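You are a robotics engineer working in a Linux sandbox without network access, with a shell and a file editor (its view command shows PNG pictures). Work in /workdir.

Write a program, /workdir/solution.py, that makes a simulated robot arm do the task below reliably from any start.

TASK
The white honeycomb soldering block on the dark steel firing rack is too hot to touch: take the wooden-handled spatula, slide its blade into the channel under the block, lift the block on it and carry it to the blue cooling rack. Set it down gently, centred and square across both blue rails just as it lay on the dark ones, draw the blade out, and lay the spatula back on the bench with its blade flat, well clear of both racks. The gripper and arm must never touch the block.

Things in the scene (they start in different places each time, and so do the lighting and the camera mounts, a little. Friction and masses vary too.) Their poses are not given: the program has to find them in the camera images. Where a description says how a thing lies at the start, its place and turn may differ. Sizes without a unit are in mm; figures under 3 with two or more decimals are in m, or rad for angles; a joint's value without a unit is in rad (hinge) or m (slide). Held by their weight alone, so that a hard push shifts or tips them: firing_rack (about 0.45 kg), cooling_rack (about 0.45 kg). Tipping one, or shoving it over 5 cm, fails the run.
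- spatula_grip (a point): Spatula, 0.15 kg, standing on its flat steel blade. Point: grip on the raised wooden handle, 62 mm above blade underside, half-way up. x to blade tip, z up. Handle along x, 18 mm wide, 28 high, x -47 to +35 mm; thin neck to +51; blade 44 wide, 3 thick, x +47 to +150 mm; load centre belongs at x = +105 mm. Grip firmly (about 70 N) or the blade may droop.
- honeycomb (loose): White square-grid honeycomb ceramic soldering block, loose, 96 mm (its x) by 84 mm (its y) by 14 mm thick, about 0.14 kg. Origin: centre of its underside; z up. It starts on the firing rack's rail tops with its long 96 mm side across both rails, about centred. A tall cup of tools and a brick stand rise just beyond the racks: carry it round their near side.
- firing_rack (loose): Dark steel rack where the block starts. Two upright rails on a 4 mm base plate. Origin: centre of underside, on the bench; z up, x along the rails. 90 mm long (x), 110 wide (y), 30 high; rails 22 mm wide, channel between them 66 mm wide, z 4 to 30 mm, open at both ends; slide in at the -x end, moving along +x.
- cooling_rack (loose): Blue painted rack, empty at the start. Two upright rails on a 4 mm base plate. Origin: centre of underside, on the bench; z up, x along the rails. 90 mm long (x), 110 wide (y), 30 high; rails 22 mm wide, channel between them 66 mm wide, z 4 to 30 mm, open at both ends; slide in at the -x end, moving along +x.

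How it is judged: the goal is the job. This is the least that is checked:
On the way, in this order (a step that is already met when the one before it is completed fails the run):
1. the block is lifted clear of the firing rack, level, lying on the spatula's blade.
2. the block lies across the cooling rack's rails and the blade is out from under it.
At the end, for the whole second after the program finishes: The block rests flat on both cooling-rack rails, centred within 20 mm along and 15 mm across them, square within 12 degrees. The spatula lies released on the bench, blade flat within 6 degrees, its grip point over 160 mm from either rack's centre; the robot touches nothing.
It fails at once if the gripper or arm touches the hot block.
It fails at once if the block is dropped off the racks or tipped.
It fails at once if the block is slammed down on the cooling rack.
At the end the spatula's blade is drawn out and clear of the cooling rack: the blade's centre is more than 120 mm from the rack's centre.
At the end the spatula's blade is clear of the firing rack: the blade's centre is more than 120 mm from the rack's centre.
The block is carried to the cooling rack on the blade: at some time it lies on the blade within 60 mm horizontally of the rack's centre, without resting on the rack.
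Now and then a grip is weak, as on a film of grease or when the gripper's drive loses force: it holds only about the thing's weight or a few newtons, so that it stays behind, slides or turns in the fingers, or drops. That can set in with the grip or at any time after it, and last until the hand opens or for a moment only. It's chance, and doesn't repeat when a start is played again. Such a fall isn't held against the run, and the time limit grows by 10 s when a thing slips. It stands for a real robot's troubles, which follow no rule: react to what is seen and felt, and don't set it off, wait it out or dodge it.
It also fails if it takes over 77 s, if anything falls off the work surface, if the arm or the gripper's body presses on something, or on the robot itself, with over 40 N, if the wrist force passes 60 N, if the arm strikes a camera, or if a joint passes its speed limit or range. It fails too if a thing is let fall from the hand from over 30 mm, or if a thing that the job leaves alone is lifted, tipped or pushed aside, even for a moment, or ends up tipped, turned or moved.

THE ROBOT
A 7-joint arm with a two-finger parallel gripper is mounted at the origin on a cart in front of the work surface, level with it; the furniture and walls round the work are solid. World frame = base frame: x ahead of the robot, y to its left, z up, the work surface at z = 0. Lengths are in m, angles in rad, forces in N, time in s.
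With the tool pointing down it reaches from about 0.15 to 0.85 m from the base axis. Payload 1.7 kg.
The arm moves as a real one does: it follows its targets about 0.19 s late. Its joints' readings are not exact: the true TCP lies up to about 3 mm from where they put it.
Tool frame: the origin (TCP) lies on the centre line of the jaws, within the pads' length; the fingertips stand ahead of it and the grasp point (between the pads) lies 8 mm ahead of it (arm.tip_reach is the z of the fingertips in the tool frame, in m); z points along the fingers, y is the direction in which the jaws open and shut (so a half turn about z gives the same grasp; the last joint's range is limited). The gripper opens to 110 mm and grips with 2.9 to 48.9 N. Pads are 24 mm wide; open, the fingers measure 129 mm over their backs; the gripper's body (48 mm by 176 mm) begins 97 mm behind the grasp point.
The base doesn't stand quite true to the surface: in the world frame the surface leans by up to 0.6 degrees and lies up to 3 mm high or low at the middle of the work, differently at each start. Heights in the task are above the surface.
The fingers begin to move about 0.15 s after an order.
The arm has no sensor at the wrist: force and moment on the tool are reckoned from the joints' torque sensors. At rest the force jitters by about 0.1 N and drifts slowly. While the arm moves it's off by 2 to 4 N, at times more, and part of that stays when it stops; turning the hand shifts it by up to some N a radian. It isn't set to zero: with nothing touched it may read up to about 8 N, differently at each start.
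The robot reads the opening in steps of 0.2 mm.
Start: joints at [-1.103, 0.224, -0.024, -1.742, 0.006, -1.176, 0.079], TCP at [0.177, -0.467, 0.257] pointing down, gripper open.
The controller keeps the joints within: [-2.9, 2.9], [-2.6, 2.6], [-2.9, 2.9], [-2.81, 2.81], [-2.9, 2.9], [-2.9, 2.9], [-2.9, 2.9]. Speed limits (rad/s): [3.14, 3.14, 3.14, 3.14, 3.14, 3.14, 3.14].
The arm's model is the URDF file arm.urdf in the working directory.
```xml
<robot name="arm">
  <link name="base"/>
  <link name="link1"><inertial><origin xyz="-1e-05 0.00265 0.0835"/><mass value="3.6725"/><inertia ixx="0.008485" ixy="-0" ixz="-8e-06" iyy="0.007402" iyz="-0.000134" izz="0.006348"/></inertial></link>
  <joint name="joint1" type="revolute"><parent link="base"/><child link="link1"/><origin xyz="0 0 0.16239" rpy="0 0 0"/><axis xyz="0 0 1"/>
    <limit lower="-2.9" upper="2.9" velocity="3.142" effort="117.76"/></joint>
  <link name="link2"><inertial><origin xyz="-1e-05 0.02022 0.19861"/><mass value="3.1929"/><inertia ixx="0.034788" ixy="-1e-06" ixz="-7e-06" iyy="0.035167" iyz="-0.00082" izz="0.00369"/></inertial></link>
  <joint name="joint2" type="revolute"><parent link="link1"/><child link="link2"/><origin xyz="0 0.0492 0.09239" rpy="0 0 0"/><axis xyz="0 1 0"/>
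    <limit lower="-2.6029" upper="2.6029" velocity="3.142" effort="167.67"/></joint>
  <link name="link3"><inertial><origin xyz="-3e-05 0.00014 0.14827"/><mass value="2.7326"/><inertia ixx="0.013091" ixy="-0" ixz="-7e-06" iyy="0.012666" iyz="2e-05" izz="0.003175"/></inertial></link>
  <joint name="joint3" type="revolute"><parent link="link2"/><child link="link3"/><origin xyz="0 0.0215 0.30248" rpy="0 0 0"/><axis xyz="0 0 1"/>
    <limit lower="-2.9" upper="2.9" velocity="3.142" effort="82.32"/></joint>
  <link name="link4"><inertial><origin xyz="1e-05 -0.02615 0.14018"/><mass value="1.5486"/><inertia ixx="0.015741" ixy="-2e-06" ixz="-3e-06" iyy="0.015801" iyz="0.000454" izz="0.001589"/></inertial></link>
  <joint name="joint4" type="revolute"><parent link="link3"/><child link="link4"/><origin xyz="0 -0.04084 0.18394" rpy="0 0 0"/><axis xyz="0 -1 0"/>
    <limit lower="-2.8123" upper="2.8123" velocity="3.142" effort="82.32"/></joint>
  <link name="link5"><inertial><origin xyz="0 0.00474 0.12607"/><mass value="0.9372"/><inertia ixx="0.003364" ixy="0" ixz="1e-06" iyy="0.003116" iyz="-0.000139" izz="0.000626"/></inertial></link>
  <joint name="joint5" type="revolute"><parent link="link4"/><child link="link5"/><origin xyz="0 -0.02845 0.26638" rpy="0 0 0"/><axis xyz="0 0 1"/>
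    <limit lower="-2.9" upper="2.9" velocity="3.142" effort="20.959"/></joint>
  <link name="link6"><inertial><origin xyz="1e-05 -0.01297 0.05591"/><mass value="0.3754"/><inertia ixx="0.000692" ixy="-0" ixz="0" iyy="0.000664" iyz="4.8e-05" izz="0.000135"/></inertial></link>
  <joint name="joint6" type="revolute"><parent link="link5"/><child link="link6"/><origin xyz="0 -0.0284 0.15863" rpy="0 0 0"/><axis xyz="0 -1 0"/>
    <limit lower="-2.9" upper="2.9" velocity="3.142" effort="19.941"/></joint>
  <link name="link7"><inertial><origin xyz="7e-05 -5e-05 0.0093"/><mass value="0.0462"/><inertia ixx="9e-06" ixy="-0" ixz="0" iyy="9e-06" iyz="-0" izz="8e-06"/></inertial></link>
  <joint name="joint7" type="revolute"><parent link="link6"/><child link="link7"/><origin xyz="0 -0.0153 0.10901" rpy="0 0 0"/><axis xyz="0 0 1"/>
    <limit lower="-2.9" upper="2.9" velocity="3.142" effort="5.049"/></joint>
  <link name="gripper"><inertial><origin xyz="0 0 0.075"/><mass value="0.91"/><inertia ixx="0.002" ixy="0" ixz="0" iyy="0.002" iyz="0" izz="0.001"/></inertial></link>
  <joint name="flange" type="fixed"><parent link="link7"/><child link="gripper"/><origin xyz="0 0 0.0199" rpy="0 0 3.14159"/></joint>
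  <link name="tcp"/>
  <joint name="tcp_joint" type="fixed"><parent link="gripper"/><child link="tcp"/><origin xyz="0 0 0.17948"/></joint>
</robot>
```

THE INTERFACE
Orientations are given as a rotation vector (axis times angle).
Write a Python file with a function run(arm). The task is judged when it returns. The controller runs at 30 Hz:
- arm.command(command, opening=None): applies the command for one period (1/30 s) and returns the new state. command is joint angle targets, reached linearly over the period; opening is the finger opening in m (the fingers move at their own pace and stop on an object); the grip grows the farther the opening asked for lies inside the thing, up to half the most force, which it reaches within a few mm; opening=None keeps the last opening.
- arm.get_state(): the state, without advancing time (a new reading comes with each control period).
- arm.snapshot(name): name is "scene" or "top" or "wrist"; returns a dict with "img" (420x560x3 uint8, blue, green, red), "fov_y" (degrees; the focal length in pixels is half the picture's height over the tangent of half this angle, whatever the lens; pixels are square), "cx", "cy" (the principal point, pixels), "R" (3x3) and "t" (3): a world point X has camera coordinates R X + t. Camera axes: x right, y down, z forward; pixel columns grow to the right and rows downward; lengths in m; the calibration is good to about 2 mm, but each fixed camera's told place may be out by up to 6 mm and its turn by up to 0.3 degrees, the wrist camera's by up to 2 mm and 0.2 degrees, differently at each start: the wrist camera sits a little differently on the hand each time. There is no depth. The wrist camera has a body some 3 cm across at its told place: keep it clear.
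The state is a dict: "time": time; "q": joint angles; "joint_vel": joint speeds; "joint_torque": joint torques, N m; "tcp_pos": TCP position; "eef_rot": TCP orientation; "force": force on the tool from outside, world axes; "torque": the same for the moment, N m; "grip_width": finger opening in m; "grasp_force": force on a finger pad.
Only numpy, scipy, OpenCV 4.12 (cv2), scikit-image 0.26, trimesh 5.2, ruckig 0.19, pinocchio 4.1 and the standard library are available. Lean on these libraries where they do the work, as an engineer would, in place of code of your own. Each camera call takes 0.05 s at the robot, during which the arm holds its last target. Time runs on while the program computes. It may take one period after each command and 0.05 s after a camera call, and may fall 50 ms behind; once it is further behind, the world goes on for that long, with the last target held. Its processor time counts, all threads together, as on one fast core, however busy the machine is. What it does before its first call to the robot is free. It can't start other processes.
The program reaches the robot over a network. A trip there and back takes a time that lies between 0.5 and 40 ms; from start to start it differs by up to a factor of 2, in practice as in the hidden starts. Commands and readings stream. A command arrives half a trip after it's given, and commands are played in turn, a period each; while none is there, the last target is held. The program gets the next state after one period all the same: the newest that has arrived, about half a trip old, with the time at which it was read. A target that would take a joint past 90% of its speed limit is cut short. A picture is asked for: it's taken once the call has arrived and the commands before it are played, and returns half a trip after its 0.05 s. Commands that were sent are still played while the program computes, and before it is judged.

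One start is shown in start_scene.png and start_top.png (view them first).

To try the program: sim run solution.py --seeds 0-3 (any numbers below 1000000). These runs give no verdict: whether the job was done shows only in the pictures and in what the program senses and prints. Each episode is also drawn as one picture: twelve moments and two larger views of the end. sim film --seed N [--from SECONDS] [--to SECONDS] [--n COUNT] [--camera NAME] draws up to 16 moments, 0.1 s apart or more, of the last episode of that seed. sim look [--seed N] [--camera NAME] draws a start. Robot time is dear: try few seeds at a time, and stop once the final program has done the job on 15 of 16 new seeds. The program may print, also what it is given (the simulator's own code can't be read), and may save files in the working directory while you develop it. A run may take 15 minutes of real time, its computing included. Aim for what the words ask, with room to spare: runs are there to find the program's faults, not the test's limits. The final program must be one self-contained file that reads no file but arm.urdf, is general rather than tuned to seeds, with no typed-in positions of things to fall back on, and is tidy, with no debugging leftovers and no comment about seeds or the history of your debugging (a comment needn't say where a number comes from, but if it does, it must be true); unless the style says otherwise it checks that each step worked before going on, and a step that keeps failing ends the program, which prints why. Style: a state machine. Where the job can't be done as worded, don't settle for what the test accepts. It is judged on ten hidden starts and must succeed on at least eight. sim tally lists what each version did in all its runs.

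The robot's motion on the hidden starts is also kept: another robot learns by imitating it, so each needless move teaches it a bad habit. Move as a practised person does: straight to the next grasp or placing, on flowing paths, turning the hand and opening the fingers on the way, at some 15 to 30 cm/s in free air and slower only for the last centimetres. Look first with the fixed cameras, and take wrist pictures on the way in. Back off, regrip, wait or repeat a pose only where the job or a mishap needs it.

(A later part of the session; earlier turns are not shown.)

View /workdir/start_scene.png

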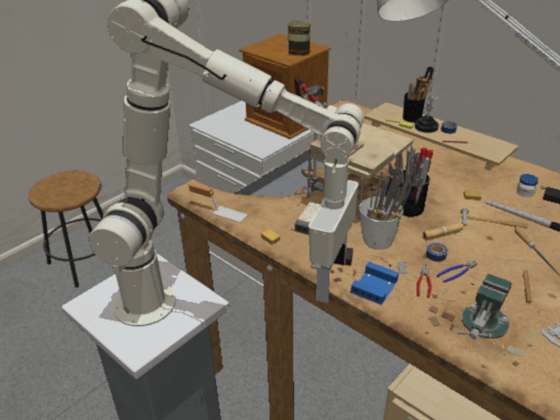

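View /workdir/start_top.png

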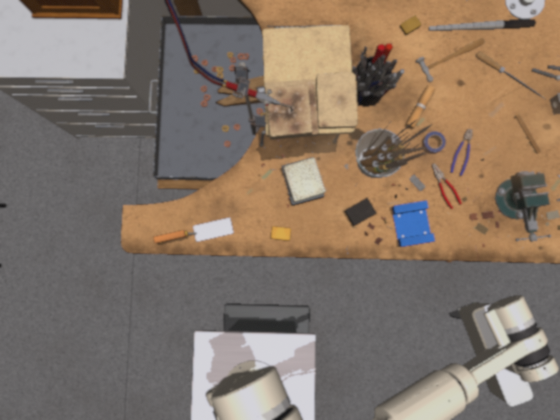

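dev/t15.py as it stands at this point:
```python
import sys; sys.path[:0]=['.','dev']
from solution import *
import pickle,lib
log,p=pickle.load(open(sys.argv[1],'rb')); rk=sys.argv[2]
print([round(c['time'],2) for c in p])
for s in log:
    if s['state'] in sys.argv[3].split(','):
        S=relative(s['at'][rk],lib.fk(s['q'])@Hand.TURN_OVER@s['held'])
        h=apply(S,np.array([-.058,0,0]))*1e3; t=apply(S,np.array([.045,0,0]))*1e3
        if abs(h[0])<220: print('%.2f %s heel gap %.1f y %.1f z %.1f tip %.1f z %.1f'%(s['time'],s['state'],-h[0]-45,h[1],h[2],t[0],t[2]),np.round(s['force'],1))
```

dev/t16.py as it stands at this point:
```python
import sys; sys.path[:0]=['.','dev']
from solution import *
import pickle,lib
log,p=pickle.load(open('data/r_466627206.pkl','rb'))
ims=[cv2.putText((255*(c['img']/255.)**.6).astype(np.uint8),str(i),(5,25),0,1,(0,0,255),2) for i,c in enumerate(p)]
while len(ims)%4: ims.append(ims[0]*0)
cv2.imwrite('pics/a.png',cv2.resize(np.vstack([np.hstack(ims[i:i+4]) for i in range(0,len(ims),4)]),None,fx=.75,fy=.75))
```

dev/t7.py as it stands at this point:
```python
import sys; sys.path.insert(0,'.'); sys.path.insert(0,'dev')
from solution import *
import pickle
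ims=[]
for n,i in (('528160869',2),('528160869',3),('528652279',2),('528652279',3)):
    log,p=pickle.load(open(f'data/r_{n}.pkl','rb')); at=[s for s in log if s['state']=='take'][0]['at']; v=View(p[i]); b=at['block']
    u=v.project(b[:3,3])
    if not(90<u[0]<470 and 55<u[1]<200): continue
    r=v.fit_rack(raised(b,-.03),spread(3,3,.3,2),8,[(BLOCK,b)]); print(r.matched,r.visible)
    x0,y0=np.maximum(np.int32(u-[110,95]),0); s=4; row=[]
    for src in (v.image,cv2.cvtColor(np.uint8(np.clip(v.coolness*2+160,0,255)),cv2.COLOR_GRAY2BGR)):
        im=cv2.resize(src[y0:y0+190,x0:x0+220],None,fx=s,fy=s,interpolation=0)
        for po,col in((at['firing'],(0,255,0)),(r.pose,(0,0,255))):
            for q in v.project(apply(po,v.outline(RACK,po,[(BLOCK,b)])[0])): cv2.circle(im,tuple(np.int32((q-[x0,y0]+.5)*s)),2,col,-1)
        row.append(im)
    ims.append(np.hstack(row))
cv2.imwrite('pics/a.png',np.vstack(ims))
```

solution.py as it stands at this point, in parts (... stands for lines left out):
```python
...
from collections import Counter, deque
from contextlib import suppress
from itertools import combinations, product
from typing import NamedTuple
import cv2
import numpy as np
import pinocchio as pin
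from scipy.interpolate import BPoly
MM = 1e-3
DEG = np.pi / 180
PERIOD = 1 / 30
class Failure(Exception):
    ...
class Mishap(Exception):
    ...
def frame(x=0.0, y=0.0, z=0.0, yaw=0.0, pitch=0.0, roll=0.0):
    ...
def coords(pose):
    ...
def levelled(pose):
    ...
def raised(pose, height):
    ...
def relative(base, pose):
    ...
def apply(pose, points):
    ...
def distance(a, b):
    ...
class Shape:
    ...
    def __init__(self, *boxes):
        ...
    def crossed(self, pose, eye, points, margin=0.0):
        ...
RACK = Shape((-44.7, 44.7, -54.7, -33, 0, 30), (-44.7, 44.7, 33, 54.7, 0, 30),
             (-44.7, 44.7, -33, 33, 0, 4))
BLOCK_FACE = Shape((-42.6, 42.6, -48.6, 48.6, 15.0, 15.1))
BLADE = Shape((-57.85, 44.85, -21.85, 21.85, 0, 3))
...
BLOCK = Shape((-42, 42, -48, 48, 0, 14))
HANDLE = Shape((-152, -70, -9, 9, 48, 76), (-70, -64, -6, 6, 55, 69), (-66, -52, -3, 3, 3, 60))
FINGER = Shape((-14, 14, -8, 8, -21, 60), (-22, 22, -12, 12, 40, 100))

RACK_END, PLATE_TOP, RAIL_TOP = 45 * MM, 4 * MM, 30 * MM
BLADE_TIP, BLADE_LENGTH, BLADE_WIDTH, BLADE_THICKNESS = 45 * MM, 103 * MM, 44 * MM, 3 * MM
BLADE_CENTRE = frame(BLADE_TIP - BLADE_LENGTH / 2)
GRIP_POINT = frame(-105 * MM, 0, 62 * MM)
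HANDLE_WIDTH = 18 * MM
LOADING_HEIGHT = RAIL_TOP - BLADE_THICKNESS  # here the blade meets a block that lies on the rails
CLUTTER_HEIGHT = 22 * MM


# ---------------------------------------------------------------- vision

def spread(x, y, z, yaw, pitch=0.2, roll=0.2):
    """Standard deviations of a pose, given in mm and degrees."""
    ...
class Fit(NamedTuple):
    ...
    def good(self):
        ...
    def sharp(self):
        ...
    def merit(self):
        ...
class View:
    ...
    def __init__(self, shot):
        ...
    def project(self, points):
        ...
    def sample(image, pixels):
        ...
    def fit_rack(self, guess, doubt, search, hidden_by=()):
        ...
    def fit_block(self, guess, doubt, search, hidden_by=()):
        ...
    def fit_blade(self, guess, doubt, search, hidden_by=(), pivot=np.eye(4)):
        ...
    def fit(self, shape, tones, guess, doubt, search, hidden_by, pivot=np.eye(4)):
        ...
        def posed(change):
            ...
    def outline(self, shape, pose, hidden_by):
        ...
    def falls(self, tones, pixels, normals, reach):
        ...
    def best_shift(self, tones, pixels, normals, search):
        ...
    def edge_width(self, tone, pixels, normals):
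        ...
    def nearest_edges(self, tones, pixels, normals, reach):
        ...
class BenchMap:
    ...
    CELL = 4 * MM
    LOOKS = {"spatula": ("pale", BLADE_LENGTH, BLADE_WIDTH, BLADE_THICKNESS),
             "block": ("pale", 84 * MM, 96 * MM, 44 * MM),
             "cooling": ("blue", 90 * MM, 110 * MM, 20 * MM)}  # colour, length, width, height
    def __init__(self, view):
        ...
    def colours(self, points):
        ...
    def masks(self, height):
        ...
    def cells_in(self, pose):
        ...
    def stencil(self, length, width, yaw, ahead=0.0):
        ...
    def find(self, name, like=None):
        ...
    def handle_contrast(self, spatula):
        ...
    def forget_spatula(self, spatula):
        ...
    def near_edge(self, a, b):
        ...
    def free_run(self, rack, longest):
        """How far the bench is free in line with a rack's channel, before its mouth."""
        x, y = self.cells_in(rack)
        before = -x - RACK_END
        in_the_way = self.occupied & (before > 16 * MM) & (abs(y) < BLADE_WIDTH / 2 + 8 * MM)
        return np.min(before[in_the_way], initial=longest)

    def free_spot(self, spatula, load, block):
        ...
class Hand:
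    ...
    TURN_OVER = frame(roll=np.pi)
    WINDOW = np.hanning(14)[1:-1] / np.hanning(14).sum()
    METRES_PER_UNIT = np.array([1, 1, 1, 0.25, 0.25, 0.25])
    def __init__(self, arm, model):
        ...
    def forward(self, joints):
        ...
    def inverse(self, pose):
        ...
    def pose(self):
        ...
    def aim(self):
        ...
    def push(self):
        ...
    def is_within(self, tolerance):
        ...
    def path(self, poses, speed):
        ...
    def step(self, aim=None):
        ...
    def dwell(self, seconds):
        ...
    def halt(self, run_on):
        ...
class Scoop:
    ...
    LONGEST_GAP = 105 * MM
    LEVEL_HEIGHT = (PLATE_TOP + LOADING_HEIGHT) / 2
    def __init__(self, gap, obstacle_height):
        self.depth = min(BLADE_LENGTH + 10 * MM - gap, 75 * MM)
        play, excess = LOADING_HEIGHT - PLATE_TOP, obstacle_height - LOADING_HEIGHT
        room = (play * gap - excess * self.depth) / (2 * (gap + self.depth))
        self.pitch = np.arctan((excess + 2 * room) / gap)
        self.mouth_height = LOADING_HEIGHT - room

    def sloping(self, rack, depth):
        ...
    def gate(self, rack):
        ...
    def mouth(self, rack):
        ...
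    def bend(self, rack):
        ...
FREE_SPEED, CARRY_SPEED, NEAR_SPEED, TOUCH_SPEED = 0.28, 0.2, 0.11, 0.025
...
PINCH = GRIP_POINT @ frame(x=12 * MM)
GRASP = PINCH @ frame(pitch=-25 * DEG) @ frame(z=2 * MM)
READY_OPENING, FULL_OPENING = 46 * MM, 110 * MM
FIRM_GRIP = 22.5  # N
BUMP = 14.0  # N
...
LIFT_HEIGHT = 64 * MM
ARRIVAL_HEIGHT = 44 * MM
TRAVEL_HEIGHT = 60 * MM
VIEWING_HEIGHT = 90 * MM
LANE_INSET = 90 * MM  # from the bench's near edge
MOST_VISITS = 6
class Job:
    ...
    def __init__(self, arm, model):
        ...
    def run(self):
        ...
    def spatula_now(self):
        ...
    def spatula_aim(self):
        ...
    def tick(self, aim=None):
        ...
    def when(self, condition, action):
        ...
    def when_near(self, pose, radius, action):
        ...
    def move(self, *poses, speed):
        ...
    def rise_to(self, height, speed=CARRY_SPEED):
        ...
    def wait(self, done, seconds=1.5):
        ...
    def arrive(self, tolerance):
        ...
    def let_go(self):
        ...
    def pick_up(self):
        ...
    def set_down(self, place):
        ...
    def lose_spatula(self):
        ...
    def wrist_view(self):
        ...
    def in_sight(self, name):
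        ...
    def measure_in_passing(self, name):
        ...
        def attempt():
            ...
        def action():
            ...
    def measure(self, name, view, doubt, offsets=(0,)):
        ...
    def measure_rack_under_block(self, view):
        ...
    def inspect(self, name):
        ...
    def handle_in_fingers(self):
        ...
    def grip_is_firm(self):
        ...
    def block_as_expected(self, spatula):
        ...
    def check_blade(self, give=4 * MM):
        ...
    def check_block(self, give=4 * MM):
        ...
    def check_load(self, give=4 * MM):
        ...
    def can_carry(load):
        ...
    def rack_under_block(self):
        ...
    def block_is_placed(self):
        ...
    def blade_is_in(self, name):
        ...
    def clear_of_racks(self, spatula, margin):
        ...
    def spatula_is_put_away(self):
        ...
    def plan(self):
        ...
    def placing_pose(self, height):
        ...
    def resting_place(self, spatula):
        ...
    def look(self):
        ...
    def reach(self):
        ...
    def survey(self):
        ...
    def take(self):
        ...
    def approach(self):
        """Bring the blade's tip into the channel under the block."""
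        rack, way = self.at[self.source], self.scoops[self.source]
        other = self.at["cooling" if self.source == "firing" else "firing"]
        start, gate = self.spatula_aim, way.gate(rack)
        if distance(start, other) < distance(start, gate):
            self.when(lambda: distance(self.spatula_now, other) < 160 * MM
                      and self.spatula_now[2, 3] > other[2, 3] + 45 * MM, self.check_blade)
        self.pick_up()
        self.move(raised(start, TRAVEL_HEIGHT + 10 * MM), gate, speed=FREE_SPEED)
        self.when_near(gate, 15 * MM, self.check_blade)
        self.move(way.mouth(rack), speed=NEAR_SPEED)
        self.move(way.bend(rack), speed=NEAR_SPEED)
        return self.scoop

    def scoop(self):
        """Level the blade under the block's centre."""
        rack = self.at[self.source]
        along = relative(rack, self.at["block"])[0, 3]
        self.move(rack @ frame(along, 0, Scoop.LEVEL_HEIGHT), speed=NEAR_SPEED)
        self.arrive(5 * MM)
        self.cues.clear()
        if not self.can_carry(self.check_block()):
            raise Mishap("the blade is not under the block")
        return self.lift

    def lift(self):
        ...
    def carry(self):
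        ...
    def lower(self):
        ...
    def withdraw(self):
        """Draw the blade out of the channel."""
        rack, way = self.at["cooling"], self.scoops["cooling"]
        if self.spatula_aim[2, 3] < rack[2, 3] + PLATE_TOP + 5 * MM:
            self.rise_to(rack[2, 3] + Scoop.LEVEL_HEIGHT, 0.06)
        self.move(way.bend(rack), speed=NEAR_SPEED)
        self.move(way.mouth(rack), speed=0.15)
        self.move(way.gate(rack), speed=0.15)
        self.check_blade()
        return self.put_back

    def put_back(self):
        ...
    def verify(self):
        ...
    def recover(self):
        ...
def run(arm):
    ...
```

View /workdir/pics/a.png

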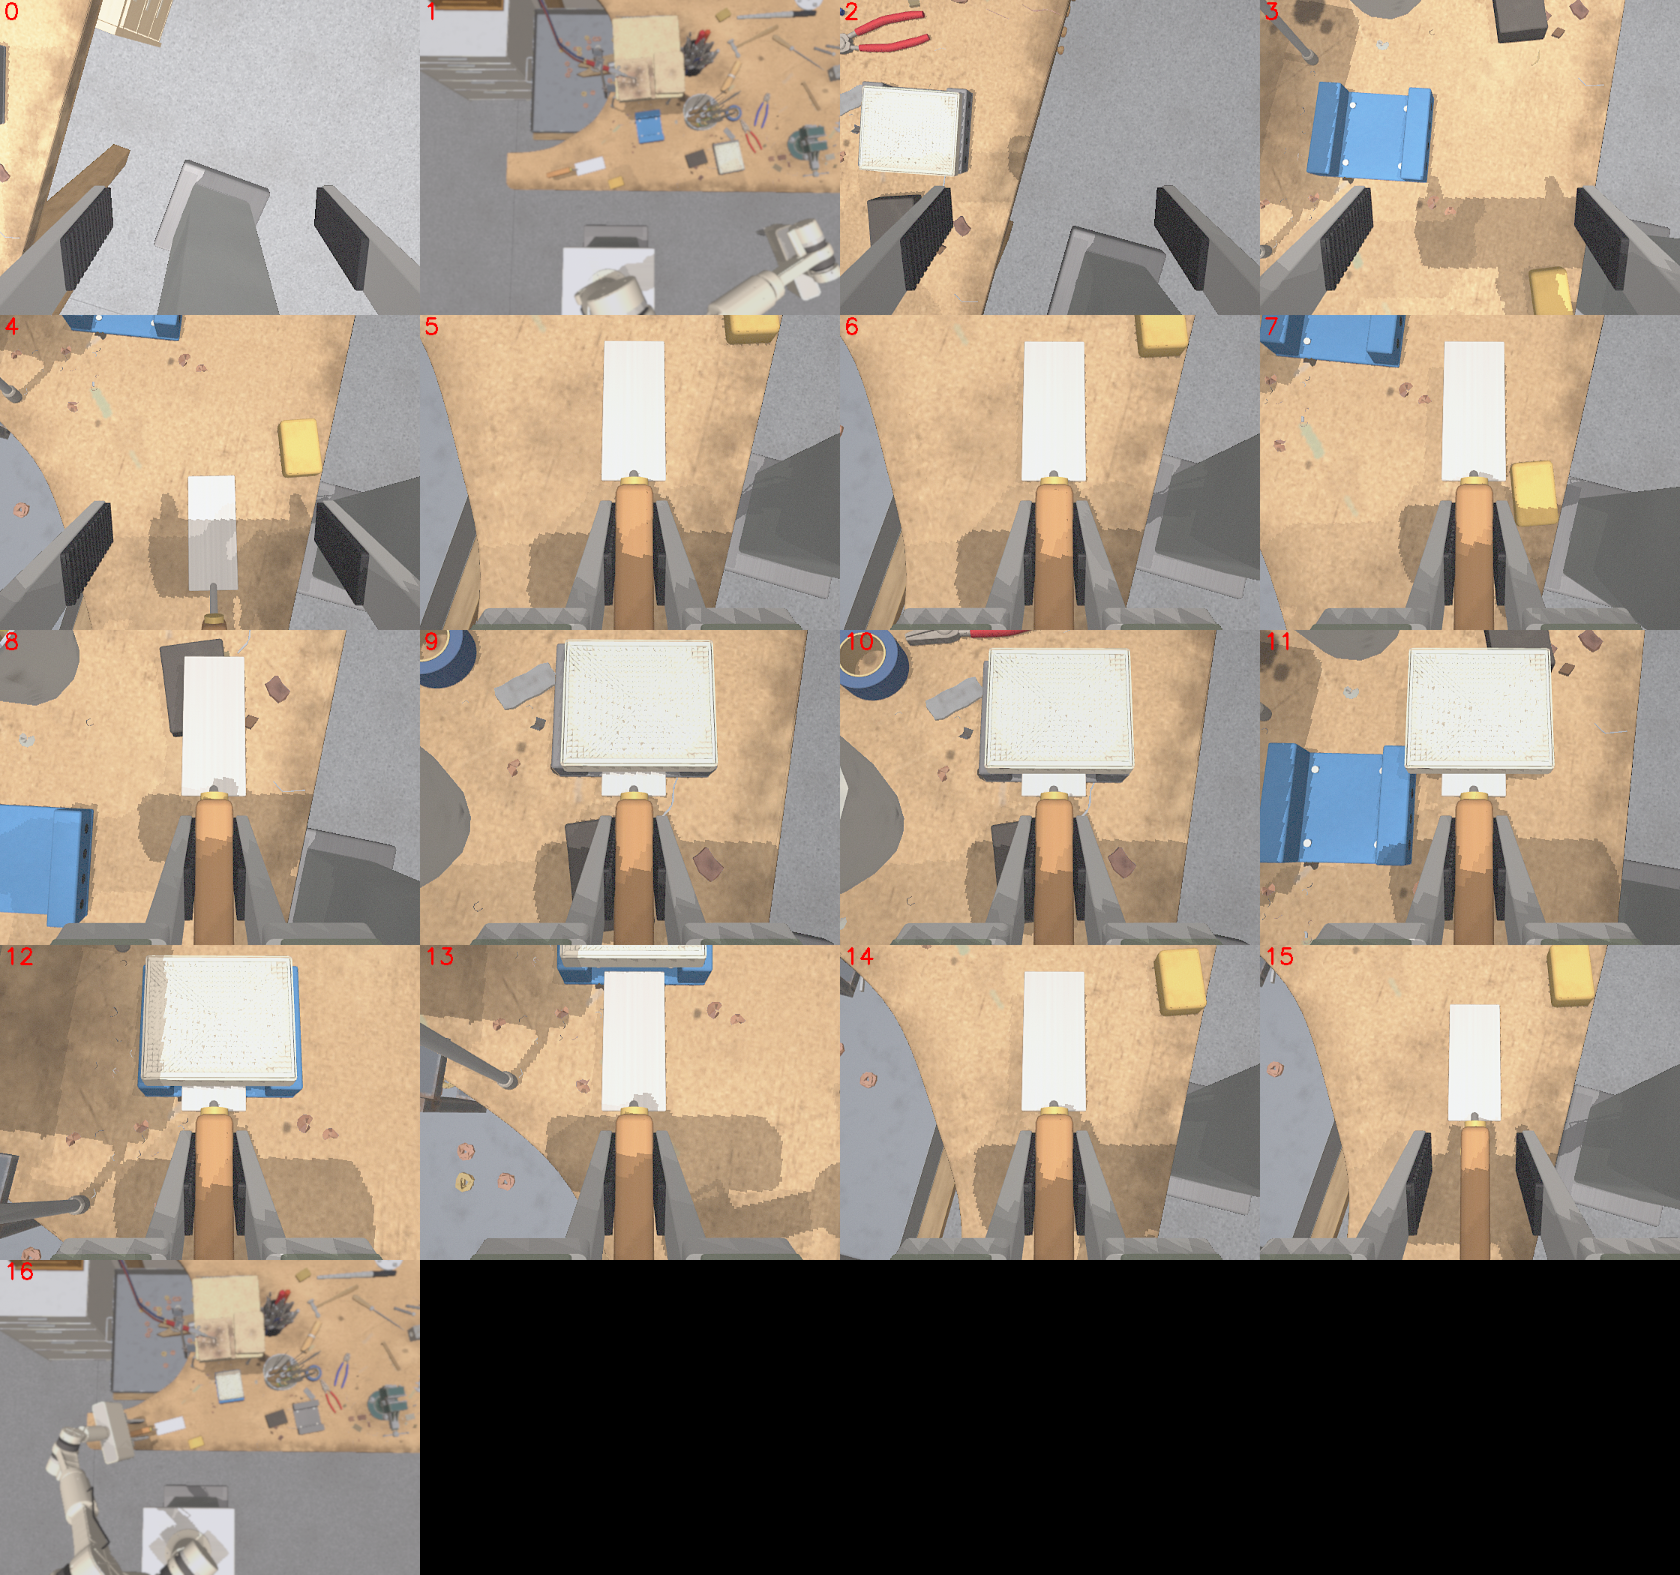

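```bash
cd /workdir && cat > dev/t17.py <<'E'
import sys; sys.path[:0]=['.','dev']
from solution import *
import pickle,lib
from scipy.optimize import least_squares
np.set_printoptions(precision=1,suppress=True,linewidth=200)
def go(fn,idx,rack,g):
    log,p=pickle.load(open(fn,'rb')); rk=log[-1]['at'][rack]; V=[View(p[i]) for i in idx]
    x=np.array(g,float) # cx,cy,yaw,L,W,H
    def pts(x,v):
        P=rk@frame(x[0]*MM,x[1]*MM,0,x[2]*DEG)
        C=np.array(list(product((-.5,.5),(-.5,.5),(0,1))))*x[3:]*MM
        return v.project(apply(P,C))
    for reach in (14,10,6,4,3,3):
        obs=[]
        for v in V:
            c=pts(x,v); h=cv2.convexHull(np.float32(c),returnPoints=False)[:,0]; red=v.image[...,2].astype(np.float32); blue=v.image[...,0].astype(np.float32)
            for a,b in zip(h,np.roll(h,-1)):
                d=c[b]-c[a]; L=np.linalg.norm(d)
                if L<6: continue
                n=np.array([d[1],-d[0]])/L; n*=np.sign(n@(c[a]-c.mean(0)))
                u=np.linspace(.12,.88,int(L/3)+1); q=c[a]+u[:,None]*d; N=np.tile(n,(len(u),1))
                m,bl,e=v.nearest_edges([-red],q,N,reach); q=q+m[:,None]*n
                o=q+3*n; i=q-3*n; S=lambda im,z:v.sample(im,z[None])[0]
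                ok=e&(S(red,o)>1.5*S(blue,o))&(S(red,i)<95)&(S(red,i)<1.5*S(blue,i))&(q>4).all(1)&(q<[555,415]).all(1)
                if ok.any(): obs.append((v,a,b,q[ok]))
        def res(x):
            r=[]
            for v,a,b,q in obs:
                c=pts(x,v); d=c[b]-c[a]; r.append((q-c[a])@np.array([d[1],-d[0]])/np.linalg.norm(d))
            return np.concatenate(r)
        r=least_squares(res,x,loss='cauchy'); x=r.x
    C=apply(frame(x[0],x[1],0,x[2]*DEG),np.array(list(product((-.5,.5),(-.5,.5),(1,))))*x[3:])
    print(x,'n',len(r.fun),'med',np.median(abs(r.fun)),'corners gap,y',np.c_[-C[:,0]-45,C[:,1]].tolist() and np.c_[-C[:,0]-45,C[:,1]].ravel())
    ims=[]
    for v in V:
        im=cv2.resize((255*(v.image/255.)**.6).astype(np.uint8),None,fx=3,fy=3); c=pts(x,v)*3+1
        for a,b in combinations(range(8),2):
            if bin(a^b).count('1')==1: cv2.line(im,tuple(np.int32(c[a])),tuple(np.int32(c[b])),(0,255,0))
        m=np.clip(np.int32(c.mean(0))-240,0,[1200,780]); ims.append(im[m[1]:m[1]+480,m[0]:m[0]+480])
    return np.hstack((ims+[ims[0]*0]*4)[:4])
a=go('data/r_466627206.pkl',[2,3,8,9,10,11],'firing',[-112,8,10,66,48,22])
b=go('data/r_465699090.pkl',[2,11,1],'cooling',[-112,8,15,66,48,22])
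cv2.imwrite('pics/a.png',np.vstack([a,b]))
import solution
for fn in('data/r_466627206.pkl','data/r_465699090.pkl'): print(open(fn[:-3]+'txt').read()[:300])
E
python3 dev/t17.py
```

View /workdir/pics/a.png

```text
[-112.3   15.7    7.6   69.1   49.6   26.6] n 314 med 0.49293823191873803 corners gap,y [ 98.3 -13.5 104.9  35.6  29.8  -4.3  36.4  44.8]
[-114.8   12.6   13.1   68.3   48.3   28. ] n 145 med 0.4487747552571359 corners gap,y [ 97.6 -18.7 108.5  28.4  31.1  -3.2  42.   43.8]
0.00 look
    pic 1 blade [426.6 72.3 0.0 | 106.4 -0.0 -0.0] 106 / 106 w2.3
    pic 1 blade [430.6 59.0 0.0 | -73.8 0.0 0.0] 105 / 105 w2.3
    pic 1 block [455.3 -426.4 30.0 | 11.5 -0.0 0.0] 69 / 142 w2.6
    pic 1 block [459.8 -419.8 30.0 | -78.5 -0.0 -0.0] 142 / 142 w2.4
    pic 1 rack [563.4 -15
0.00 look
    pic 1 blade [395.3 170.7 0.0 | 115.7 -0.0 -0.0] 105 / 105 w2.3
    pic 1 blade [401.6 158.2 0.0 | -64.6 0.0 0.0] 106 / 106 w2.3
    pic 1 block [547.1 -119.7 30.0 | 1.0 -0.0 -0.0] 70 / 142 w2.7
    pic 1 block [552.5 -125.7 30.0 | -89.0 0.0 -0.0] 142 / 142 w2.7
    pic 1 rack [419.4 -3
```

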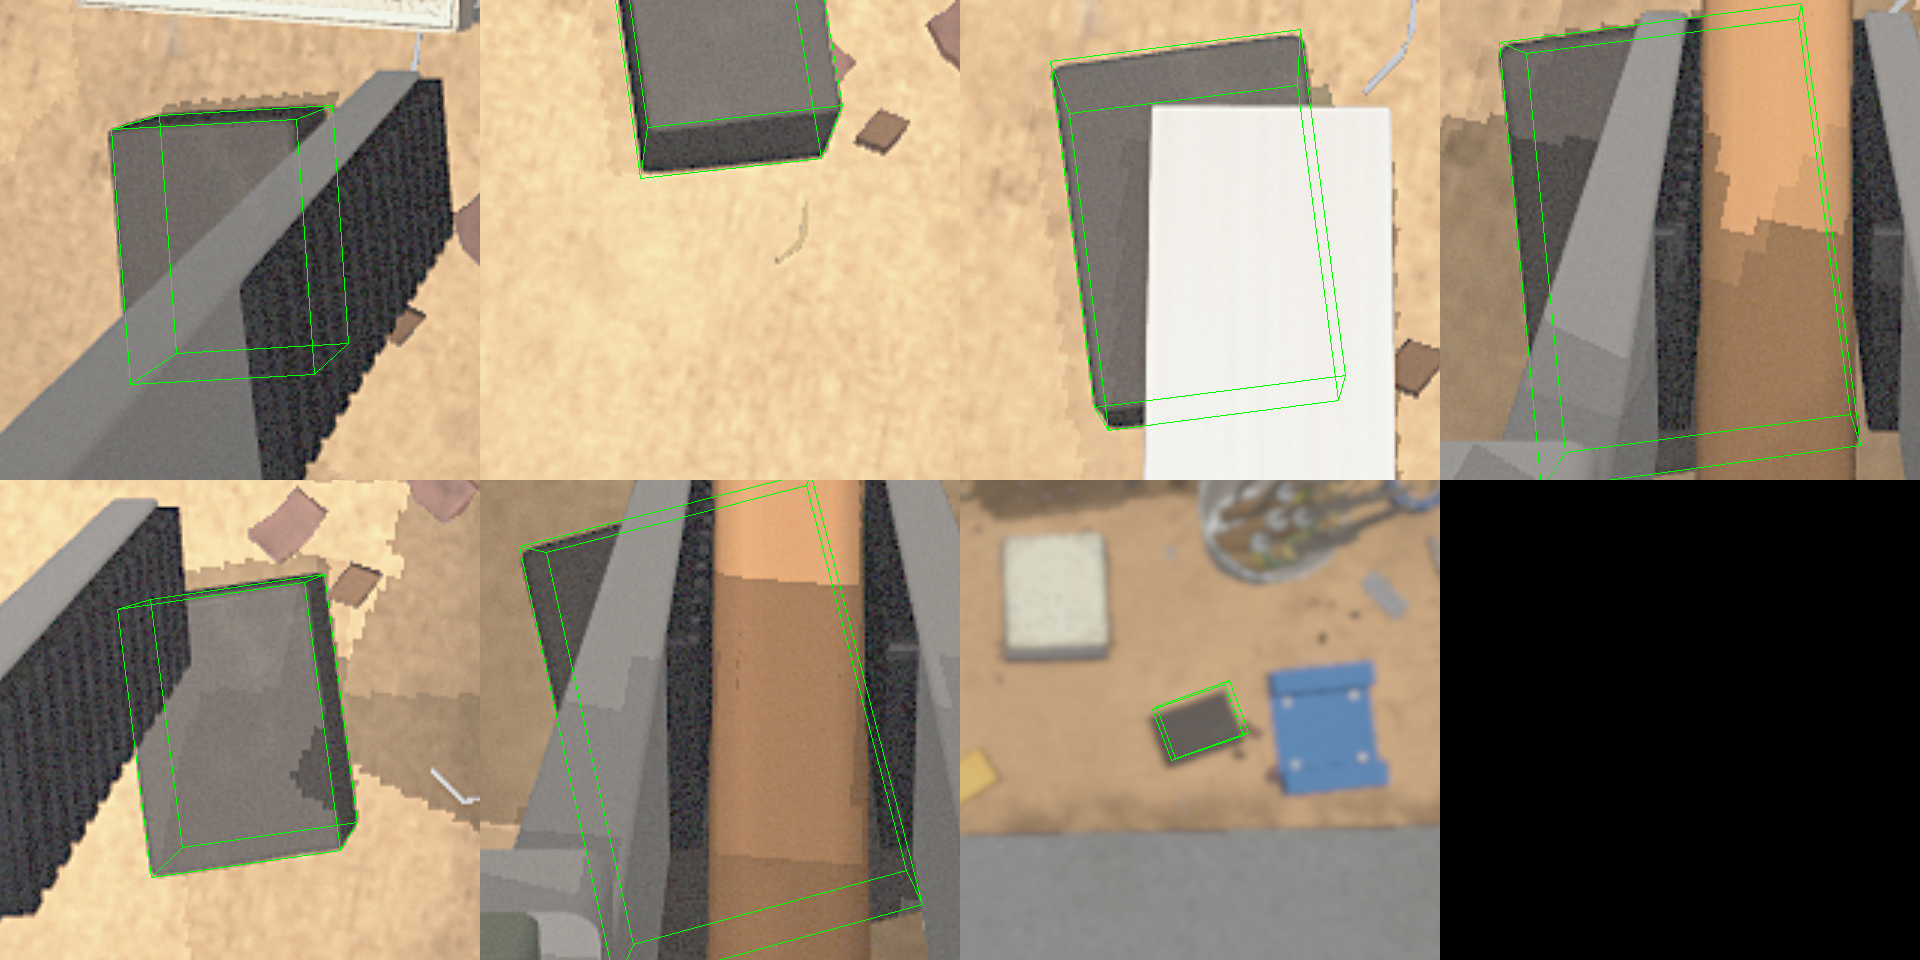

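```bash
cd /workdir && python3 dev/t15.py data/r_466627206.pkl firing approach,scoop | awk '$5<60 && $5>12'; cat dev/rec.py; cat dev/lib.py | head -30; python3 - <<'E'
import sys; sys.path[:0]=['.','dev']
from solution import *
import pickle
for o in pickle.load(open('data/layouts.pkl','rb')):
    for k,s in o[2].items():
        if s.depth>.009: print(o[0],k,round(s.depth*1e3),round(s.pitch/DEG,1),round(s.mouth_height*1e3,1),end=' | ')
E
```

```text
[0.07, 0.15, 1.43, 2.88, 3.53, 4.88, 5.43, 6.17, 7.06, 8.74, 9.59, 11.11, 12.56, 13.81, 14.76, 16.41, 16.56]
7.96 scoop heel gap 56.8 y -0.1 z 31.3 tip -0.2 z 14.3 [-1.4  1.  -1.7]
7.99 scoop heel gap 53.1 y -0.1 z 30.6 tip 3.5 z 13.7 [-0.1  0.8 -1.5]
8.03 scoop heel gap 49.4 y -0.1 z 30.1 tip 7.2 z 13.1 [1.  0.3 0.5]
8.06 scoop heel gap 45.9 y 0.0 z 29.4 tip 10.7 z 12.5 [1.2 1.  0.1]
8.09 scoop heel gap 42.5 y 0.1 z 28.8 tip 14.1 z 12.0 [1.1 1.5 0.3]
8.12 scoop heel gap 39.2 y 0.1 z 28.1 tip 17.5 z 11.5 [-0.3  1.  -0.5]
8.16 scoop heel gap 35.9 y 0.2 z 27.4 tip 20.8 z 11.3 [ 0.2  0.7 -0.2]
8.19 scoop heel gap 32.9 y 0.2 z 26.8 tip 23.9 z 11.3 [-0.1  0.8 -0.6]
8.22 scoop heel gap 30.0 y 0.6 z 26.4 tip 26.9 z 11.6 [ 0.2  0.4 -1. ]
8.26 scoop heel gap 27.3 y 0.8 z 25.9 tip 29.7 z 12.0 [ 0.9  1.9 -1.7]
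8.29 scoop heel gap 25.1 y 0.7 z 25.2 tip 32.1 z 12.3 [ 0.5  2.3 -1.9]
8.32 scoop heel gap 23.3 y 0.3 z 24.4 tip 34.1 z 12.6 [-1.1  1.6  0. ]
8.36 scoop heel gap 21.9 y -0.1 z 23.5 tip 35.6 z 12.9 [-0.4  0.8  0.3]
8.39 scoop heel gap 20.7 y -0.5 z 22.5 tip 36.9 z 13.2 [-0.3  0.8  0. ]
8.43 scoop heel gap 19.7 y -0.8 z 21.6 tip 38.0 z 13.5 [ 0.2  0.4 -0.4]
8.46 scoop heel gap 18.8 y -0.9 z 20.6 tip 38.9 z 13.9 [1.1 0.4 0.3]
8.49 scoop heel gap 18.2 y -1.0 z 19.8 tip 39.7 z 14.2 [-1.   0.9 -0.8]
8.53 scoop heel gap 17.6 y -1.1 z 18.9 tip 40.3 z 14.5 [-1.1  1.  -1.1]
8.56 scoop heel gap 17.2 y -1.1 z 18.2 tip 40.7 z 14.7 [-0.3  0.1 -0.7]
8.59 scoop heel gap 16.9 y -1.1 z 17.5 tip 41.1 z 14.8 [-0.3  1.   0.1]
8.62 scoop heel gap 16.7 y -1.0 z 16.9 tip 41.3 z 15.0 [0.7 0.2 0. ]
8.66 scoop heel gap 16.6 y -0.9 z 16.5 tip 41.4 z 15.0 [-0.2 -0.2 -0.3]


# ---- development harness
import pickle as _pk, time as _t, os as _os
def _f(p): c=coords(p); return '[%.1f %.1f %.1f | %.1f %.1f %.1f]'%(*(c[:3]*1e3),*(c[3:]/DEG))
_J={}; _OUT=[]
def _say(*a): _OUT.append(' '.join(map(str,a)))
class _Rec:
    def __init__(s, arm): s.arm=arm; s.log=[]; s.pics=[]; s.t0=None
    def get_state(s): return s.arm.get_state()
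    def command(s,q,opening=None):
        j=_J.get('j')
        if FAULT and opening==0.0:
            now=s.log[-1]['time']
            if s.t0 is None and _J['state']==FAULT[0] and now-_J['t']>=FAULT[1]: s.t0=now; print('   FAULT at %.2f'%now)
            if s.t0 is not None and s.t0>0 and now-s.t0<FAULT[2]: opening=FAULT[3]
        elif s.t0: s.t0=-1
        st=s.arm.command(q,opening)
        if FAULT and len(FAULT)>4 and s.t0 and s.t0>0 and st['grasp_force']>0.1: st=dict(st,grasp_force=24.0)
        s.log.append(dict(st,qc=np.array(q),op=opening,state=_J.get('state'),held=j.held if j else None,load=j.load if j else None,at=dict(j.at) if j else None,holding=j.holding if j else None)); return st
    def snapshot(s,n):
        c=s.arm.snapshot(n); s.pics.append(dict(c,name=n,time=s.arm.get_state()['time'])); _J['n']=len(s.pics)-1; return c
def _wrap_state(n):
    f=getattr(Job,n)
    def g(self):
        _J.update(j=self,state=n,t=self.hand.state['time']); _say('%.2f %s'%(self.hand.state['time'],n)); return f(self)
    g.__name__=n; setattr(Job,n,g)
for _n in 'look reach survey take approach scoop lift carry lower withdraw put_back verify recover'.split(): _wrap_state(_n)
_fit=View.fit
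def _fit2(self,shape,*a,**k):
    f=_fit(self,shape,*a,**k); _say('    pic',_J['n'],{id(RACK):'rack',id(BLADE):'blade'}.get(id(shape),'block'),_f(f.pose),f.matched,'/',f.visible,'w%.1f'%f.edge_width); 
    _J['minq']=min(_J.get('minq',1),f.matched/max(f.visible,1)) if not (shape is RACK and a[3]==12) else _J.get('minq',1)
    return f
View.fit=_fit2
_cb=Job.check_block
def _cb2(self,*a):
    r=_cb(self,*a); j=self; _say('      rel',_f(r),'drift',_f(GRASP@j.held))
    if _J['state'] in('scoop','lower'):
        rk=j.at[j.source]; _J[_J['state']]=_f(relative(rk,j.at['block']))
    if _J['state']=='lift': _J['lift']=_f(r)
    return r
Job.check_block=_cb2
_run=run
def run(arm):
    r=_Rec(arm)
    try: _run(r)
    finally:
        n=f'data/r_{_t.time_ns()//1000%10**9}'; j=_J['j']
        _pk.dump((r.log,r.pics),open(n+'.pkl','wb')); open(n+'.txt','w').write('\n'.join(_OUT)+'\n')
        print(n,'minq %.2f'%_J.get('minq',0),{k:'d%.0f p%.1f m%.1f'%(s.depth*1e3,s.pitch/DEG,s.mouth_height*1e3) for k,s in j.scoops.items()})
        print('on firing',_J.get('scoop'),'load',_J.get('lift'),'on cooling',_J.get('lower'))
import numpy as np, pinocchio as pin, pickle, time
from scipy.spatial.transform import Rotation as Rot
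M=pin.buildModelFromUrdf('arm.urdf'); D=M.createData(); F=M.getFrameId('tcp')
def fk(q):
    pin.framesForwardKinematics(M,D,np.array(q)); return D.oMf[F].homogeneous.copy()
def hand(p):
    T=np.eye(4); T[:3,:3]=Rot.from_euler('ZYX',[p[3],p[4],np.pi]).as_matrix(); T[:3,3]=p[:3]; return T
def ik(T,q):
    q=q.copy()
    for i in range(6):
        C=fk(q); e=np.r_[T[:3,3]-C[:3,3],pin.log3(T[:3,:3]@C[:3,:3].T)]
        J=pin.computeFrameJacobian(M,D,q,F,pin.LOCAL_WORLD_ALIGNED)
        J=np.vstack([J,[0,0,1,0,0,0,0]]); e=np.r_[e,-0.024-q[2]]
        q+=np.linalg.solve(J,e)
    return q
class R:
    def __init__(s,arm):
        s.arm=arm; st=arm.get_state(); s.q=np.array(st['q']); T=fk(s.q); s.p=np.r_[T[:3,3],np.arctan2(T[1,0],T[0,0]),0]; s.log=[]; s.pics=[]; s.op=None
    def step(s,p):
        s.q=ik(hand(p),s.q); s.p=np.array(p,float); st=s.arm.command(s.q,s.op); s.log.append(dict(st,p=s.p,qc=s.q)); return st
    def go(s,p,T,snaps=()):
        a=s.p.copy(); n=int(T*30)
        for i in range(1,n+1):
            u=i/n; s.step(a+(np.array(p)-a)*(u**3*(10-15*u+6*u*u)))
            if i in snaps: s.snap()
    def wait(s,T):
        for i in range(int(T*30)): s.step(s.p)
    def snap(s,n='wrist'):
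        a=s.arm.get_state(); c=s.arm.snapshot(n); c['before']=a; c['after']=s.arm.get_state(); c['name']=n; s.pics.append(c)
    def save(s,n): pickle.dump((s.log,s.pics),open('data/'+n+'.pkl','wb'))
104 firing 18 9.1 16.9 | 106 cooling 22 9.1 17.3 | 112 firing 10 9.1 16.3 | 114 firing 75 9.9 22.1 | 119 firing 36 9.1 18.4 | 125 firing 22 9.1 17.3 | 129 cooling 12 9.1 16.5 | 131 firing 26 9.1 17.6 | 137 cooling 75 9.3 21.7 | 141 cooling 48 9.1 19.4 | 173 cooling 61 9.1 20.4 | 182 cooling 40 9.1 18.7 | 183 cooling 18 9.1 16.9 | 195 cooling 61 9.1 20.4 | 200 firing 15 9.1 16.7 | 205 firing 33 9.1 18.1 | 212 firing 38 9.1 18.6 | 213 cooling 53 9.1 19.7 | 219 cooling 31 9.1 17.9 | 221 cooling 69 9.1 21.0 | 222 cooling 75 9.2 21.6 | 249 cooling 64 9.1 20.6 | 260 firing 19 9.1 17.0 | 288 cooling 15 9.1 16.7 | 293 firing 28 9.1 17.7 | 298 firing 62 9.1 20.4 |
```

```bash
cd /workdir && cat > dev/t18.py <<'E'
import sys; sys.path[:0]=['.','dev']
import solution; from solution import *
import pickle,lib
np.set_printoptions(precision=2,suppress=True,linewidth=200)
logs=[pickle.load(open(f'data/r_{n}.pkl','rb'))[0] for n in (466627206,465699090,470122015)]
K=14; X=[];Y=[]
for log in logs:
    t=np.array([s['time'] for s in log]); qc=np.array([s['qc'] for s in log]); q=np.array([s['q'] for s in log])
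    for i in range(K,len(t)):
        if t[i]-t[i-K]<K/30+.02: X.append(qc[i-K+1:i+1][::-1]-qc[i]); Y.append(q[i]-qc[i])
X=np.array(X);Y=np.array(Y); H=[]
from scipy.optimize import nnls
for j in range(7):
    s=np.abs(X[:,:,j]).max()+1e-9
    h=nnls(np.vstack([X[:,:,j]/s,10*np.ones(K),.01*np.eye(K)]),np.r_[Y[:,j]/s,10,np.zeros(K)])[0]; H.append(h/h.sum())
H=np.array(H); H[2]=H[0]
class A:
    def __init__(s,q): s.h=[q]*K; s.log=[]
    def get_state(s): return dict(q=(H.T*np.array(s.h[::-1][:K])).sum(0),force=np.zeros(3))
    def command(s,q,o=None): s.h.append(np.array(q)); st=s.get_state(); s.log.append(st['q']); return st
def boxdist(P,boxes):
    d=np.maximum(boxes[None,:,:,0]-P[:,None],P[:,None]-boxes[None,:,:,1])
    return np.where((d<0).all(2),d.max(2),np.linalg.norm(np.maximum(d,0),axis=2)).min()
G=np.array([(x,0,z) for x in np.linspace(-58,45,104) for z in(0,3)])*MM
log=logs[1]; rk=log[-1]['at']['cooling']; q0=[s for s in log if s['state']=='withdraw'][0]['qc']
def trial(gap,err,way_in):
    a=A(q0); h=Hand(a,lib.M); w=Scoop(min(gap+err,.105),solution.CLUTTER_HEIGHT); p=getattr(w,'pace',1)
    def mv(*P,speed):
        for x in h.path([k@GRASP for k in P],speed): h.step(x)
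    def rest():
        for _ in range(25): h.step()
    lev=raised(rk,Scoop.LEVEL_HEIGHT)
    if way_in:
        mv(raised(rk@frame(-.3),.07),speed=.2); rest(); a.log.clear()
        mv(w.gate(rk),speed=.28); mv(w.mouth(rk),speed=.11); mv(w.bend(rk),speed=.11*p); mv(lev,speed=.11*p)
    else:
        mv(lev,speed=.1); rest(); a.log.clear()
        mv(w.bend(rk),speed=.11*p); mv(w.mouth(rk),speed=.15*p); mv(w.gate(rk),speed=.15)
        mv(raised(w.gate(rk)@frame(-.03),.02),raised(rk@frame(-.4),.06),speed=.28)
    n=len(a.log); rest()
    ob=np.array([[[-.045-gap-.07,-.045-gap],[-1,1],[0,.026]]]); bl=np.array([[[-.044,.04],[-1,1],[.03,.044]]]); pl=np.array([[[-.045,.045],[-1,1],[0,.004]]])
    W=np.concatenate([apply(relative(rk,h.forward(q)@np.linalg.inv(GRASP)),G) for q in a.log])
    return np.r_[[boxdist(W,b)*1e3 for b in(ob,bl,pl)],n/30]
print('gap: in[obst block plate T] out[...]')
for gap in (28,31,36,45,60,80,105,130):
    print(gap,*[np.round(trial(gap*MM,e*MM,i),1) for e in eval(sys.argv[1]) for i in(1,0)])
E
python3 dev/t18.py '(3,)'
python3 - <<'E'
s=open('/workdir/solution.py').read()
s=s.replace("CLUTTER_HEIGHT = 22 * MM","CLUTTER_HEIGHT = 27 * MM")
s=s.replace("self.depth = min(BLADE_LENGTH + 10 * MM - gap, 75 * MM)","self.depth = min(BLADE_LENGTH + 10 * MM - gap, 85 * MM)")
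s=s.replace("""        self.mouth_height = LOADING_HEIGHT - room
""","""        self.mouth_height = LOADING_HEIGHT - room
        self.pace = np.clip(room / (7 * MM), 0.4, 1)  # slower where it is tight
""")
s=s.replace("before = -x - RACK_END\n        in_the_way = self.occupied & (before > 16 * MM)","before = -x - RACK_END - self.CELL / 2\n        in_the_way = self.occupied & (before > 14 * MM)")
s=s.replace("""        self.move(way.bend(rack), speed=NEAR_SPEED)
        return self.scoop""","""        self.move(way.bend(rack), speed=NEAR_SPEED * way.pace)
        return self.scoop""")
s=s.replace("""        self.move(rack @ frame(along, 0, Scoop.LEVEL_HEIGHT), speed=NEAR_SPEED)""","""        self.move(rack @ frame(along, 0, Scoop.LEVEL_HEIGHT), speed=NEAR_SPEED * way.pace)""")
s=s.replace("""        rack = self.at[self.source]
        along =""","""        rack, way = self.at[self.source], self.scoops[self.source]
        along =""")
s=s.replace("""        self.move(way.bend(rack), speed=NEAR_SPEED)
        self.move(way.mouth(rack), speed=0.15)""","""        self.move(way.bend(rack), speed=NEAR_SPEED * way.pace)
        self.move(way.mouth(rack), speed=0.15 * way.pace)""")
open('/workdir/solution.py','w').write(s)
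E
python3 dev/t18.py '(-3,0,3)'
```

```text
gap: in[obst block plate T] out[...]
28 [0.1 4.9 7.2 2.2] [-0.5  4.7  7.1  2.2]
31 [0.5 5.1 7.4 2.2] [0.2 4.9 7.2 2.2]
36 [0.9 5.4 7.6 2.2] [0.8 5.2 7.4 2.2]
45 [1.8 5.9 8.3 2.1] [1.7 5.8 8.  2.2]
60 [3.  6.6 9.3 2. ] [2.9 6.9 8.8 2.1]
80 [ 4.7  7.5 10.3  2. ] [4.6 7.9 9.7 2.1]
105 [ 7.2  7.9 10.9  2. ] [ 7.   8.1 10.6  2.2]
130 [14.1  7.9 10.9  2. ] [14.5  8.1 10.6  2.2]
gap: in[obst block plate T] out[...]
28 [4.2 2.6 3.7 4.6] [4.  2.6 3.6 4.3] [3.8 2.8 3.9 4.5] [3.7 2.8 3.8 4.2] [3.4 3.1 4.3 4.1] [3.4 3.1 4.2 3.9]
31 [4.4 2.8 3.9 4.5] [4.3 2.8 3.8 4.2] [4.1 3.1 4.3 4.1] [3.9 3.1 4.2 3.9] [3.7 3.4 4.7 3.8] [3.6 3.4 4.5 3.6]
36 [5.  3.3 4.6 3.9] [4.7 3.3 4.4 3.7] [4.6 3.6 5.  3.6] [4.4 3.6 4.8 3.4] [4.1 3.9 5.3 3.3] [4.1 3.8 5.1 3.2]
45 [5.8 4.2 5.7 3.1] [5.6 4.1 5.5 3. ] [5.4 4.5 6.1 3. ] [5.3 4.4 5.8 2.9] [5.1 4.8 6.4 2.8] [5.  4.6 6.1 2.8]
60 [7.3 5.3 7.5 2.4] [7.1 5.4 7.  2.5] [6.9 5.4 7.9 2.3] [6.8 5.6 7.4 2.4] [6.6 5.6 8.2 2.2] [6.5 5.9 7.6 2.4]
80 [9.3 6.2 9.5 2.1] [9.3 6.8 8.7 2.2] [9.  6.4 9.6 2.1] [9.  6.9 8.9 2.2] [8.7 6.5 9.8 2. ] [8.5 6.9 9.1 2.2]
105 [12.1  7.  10.7  2. ] [12.1  7.2 10.4  2.2] [11.8  7.  10.7  2. ] [11.7  7.2 10.5  2.2] [11.8  7.  10.7  2. ] [11.7  7.2 10.5  2.2]
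130 [19.4  7.  10.7  2. ] [19.7  7.2 10.5  2.2] [19.4  7.  10.7  2. ] [19.7  7.2 10.5  2.2] [19.4  7.  10.7  2. ] [19.7  7.2 10.5  2.2]
```

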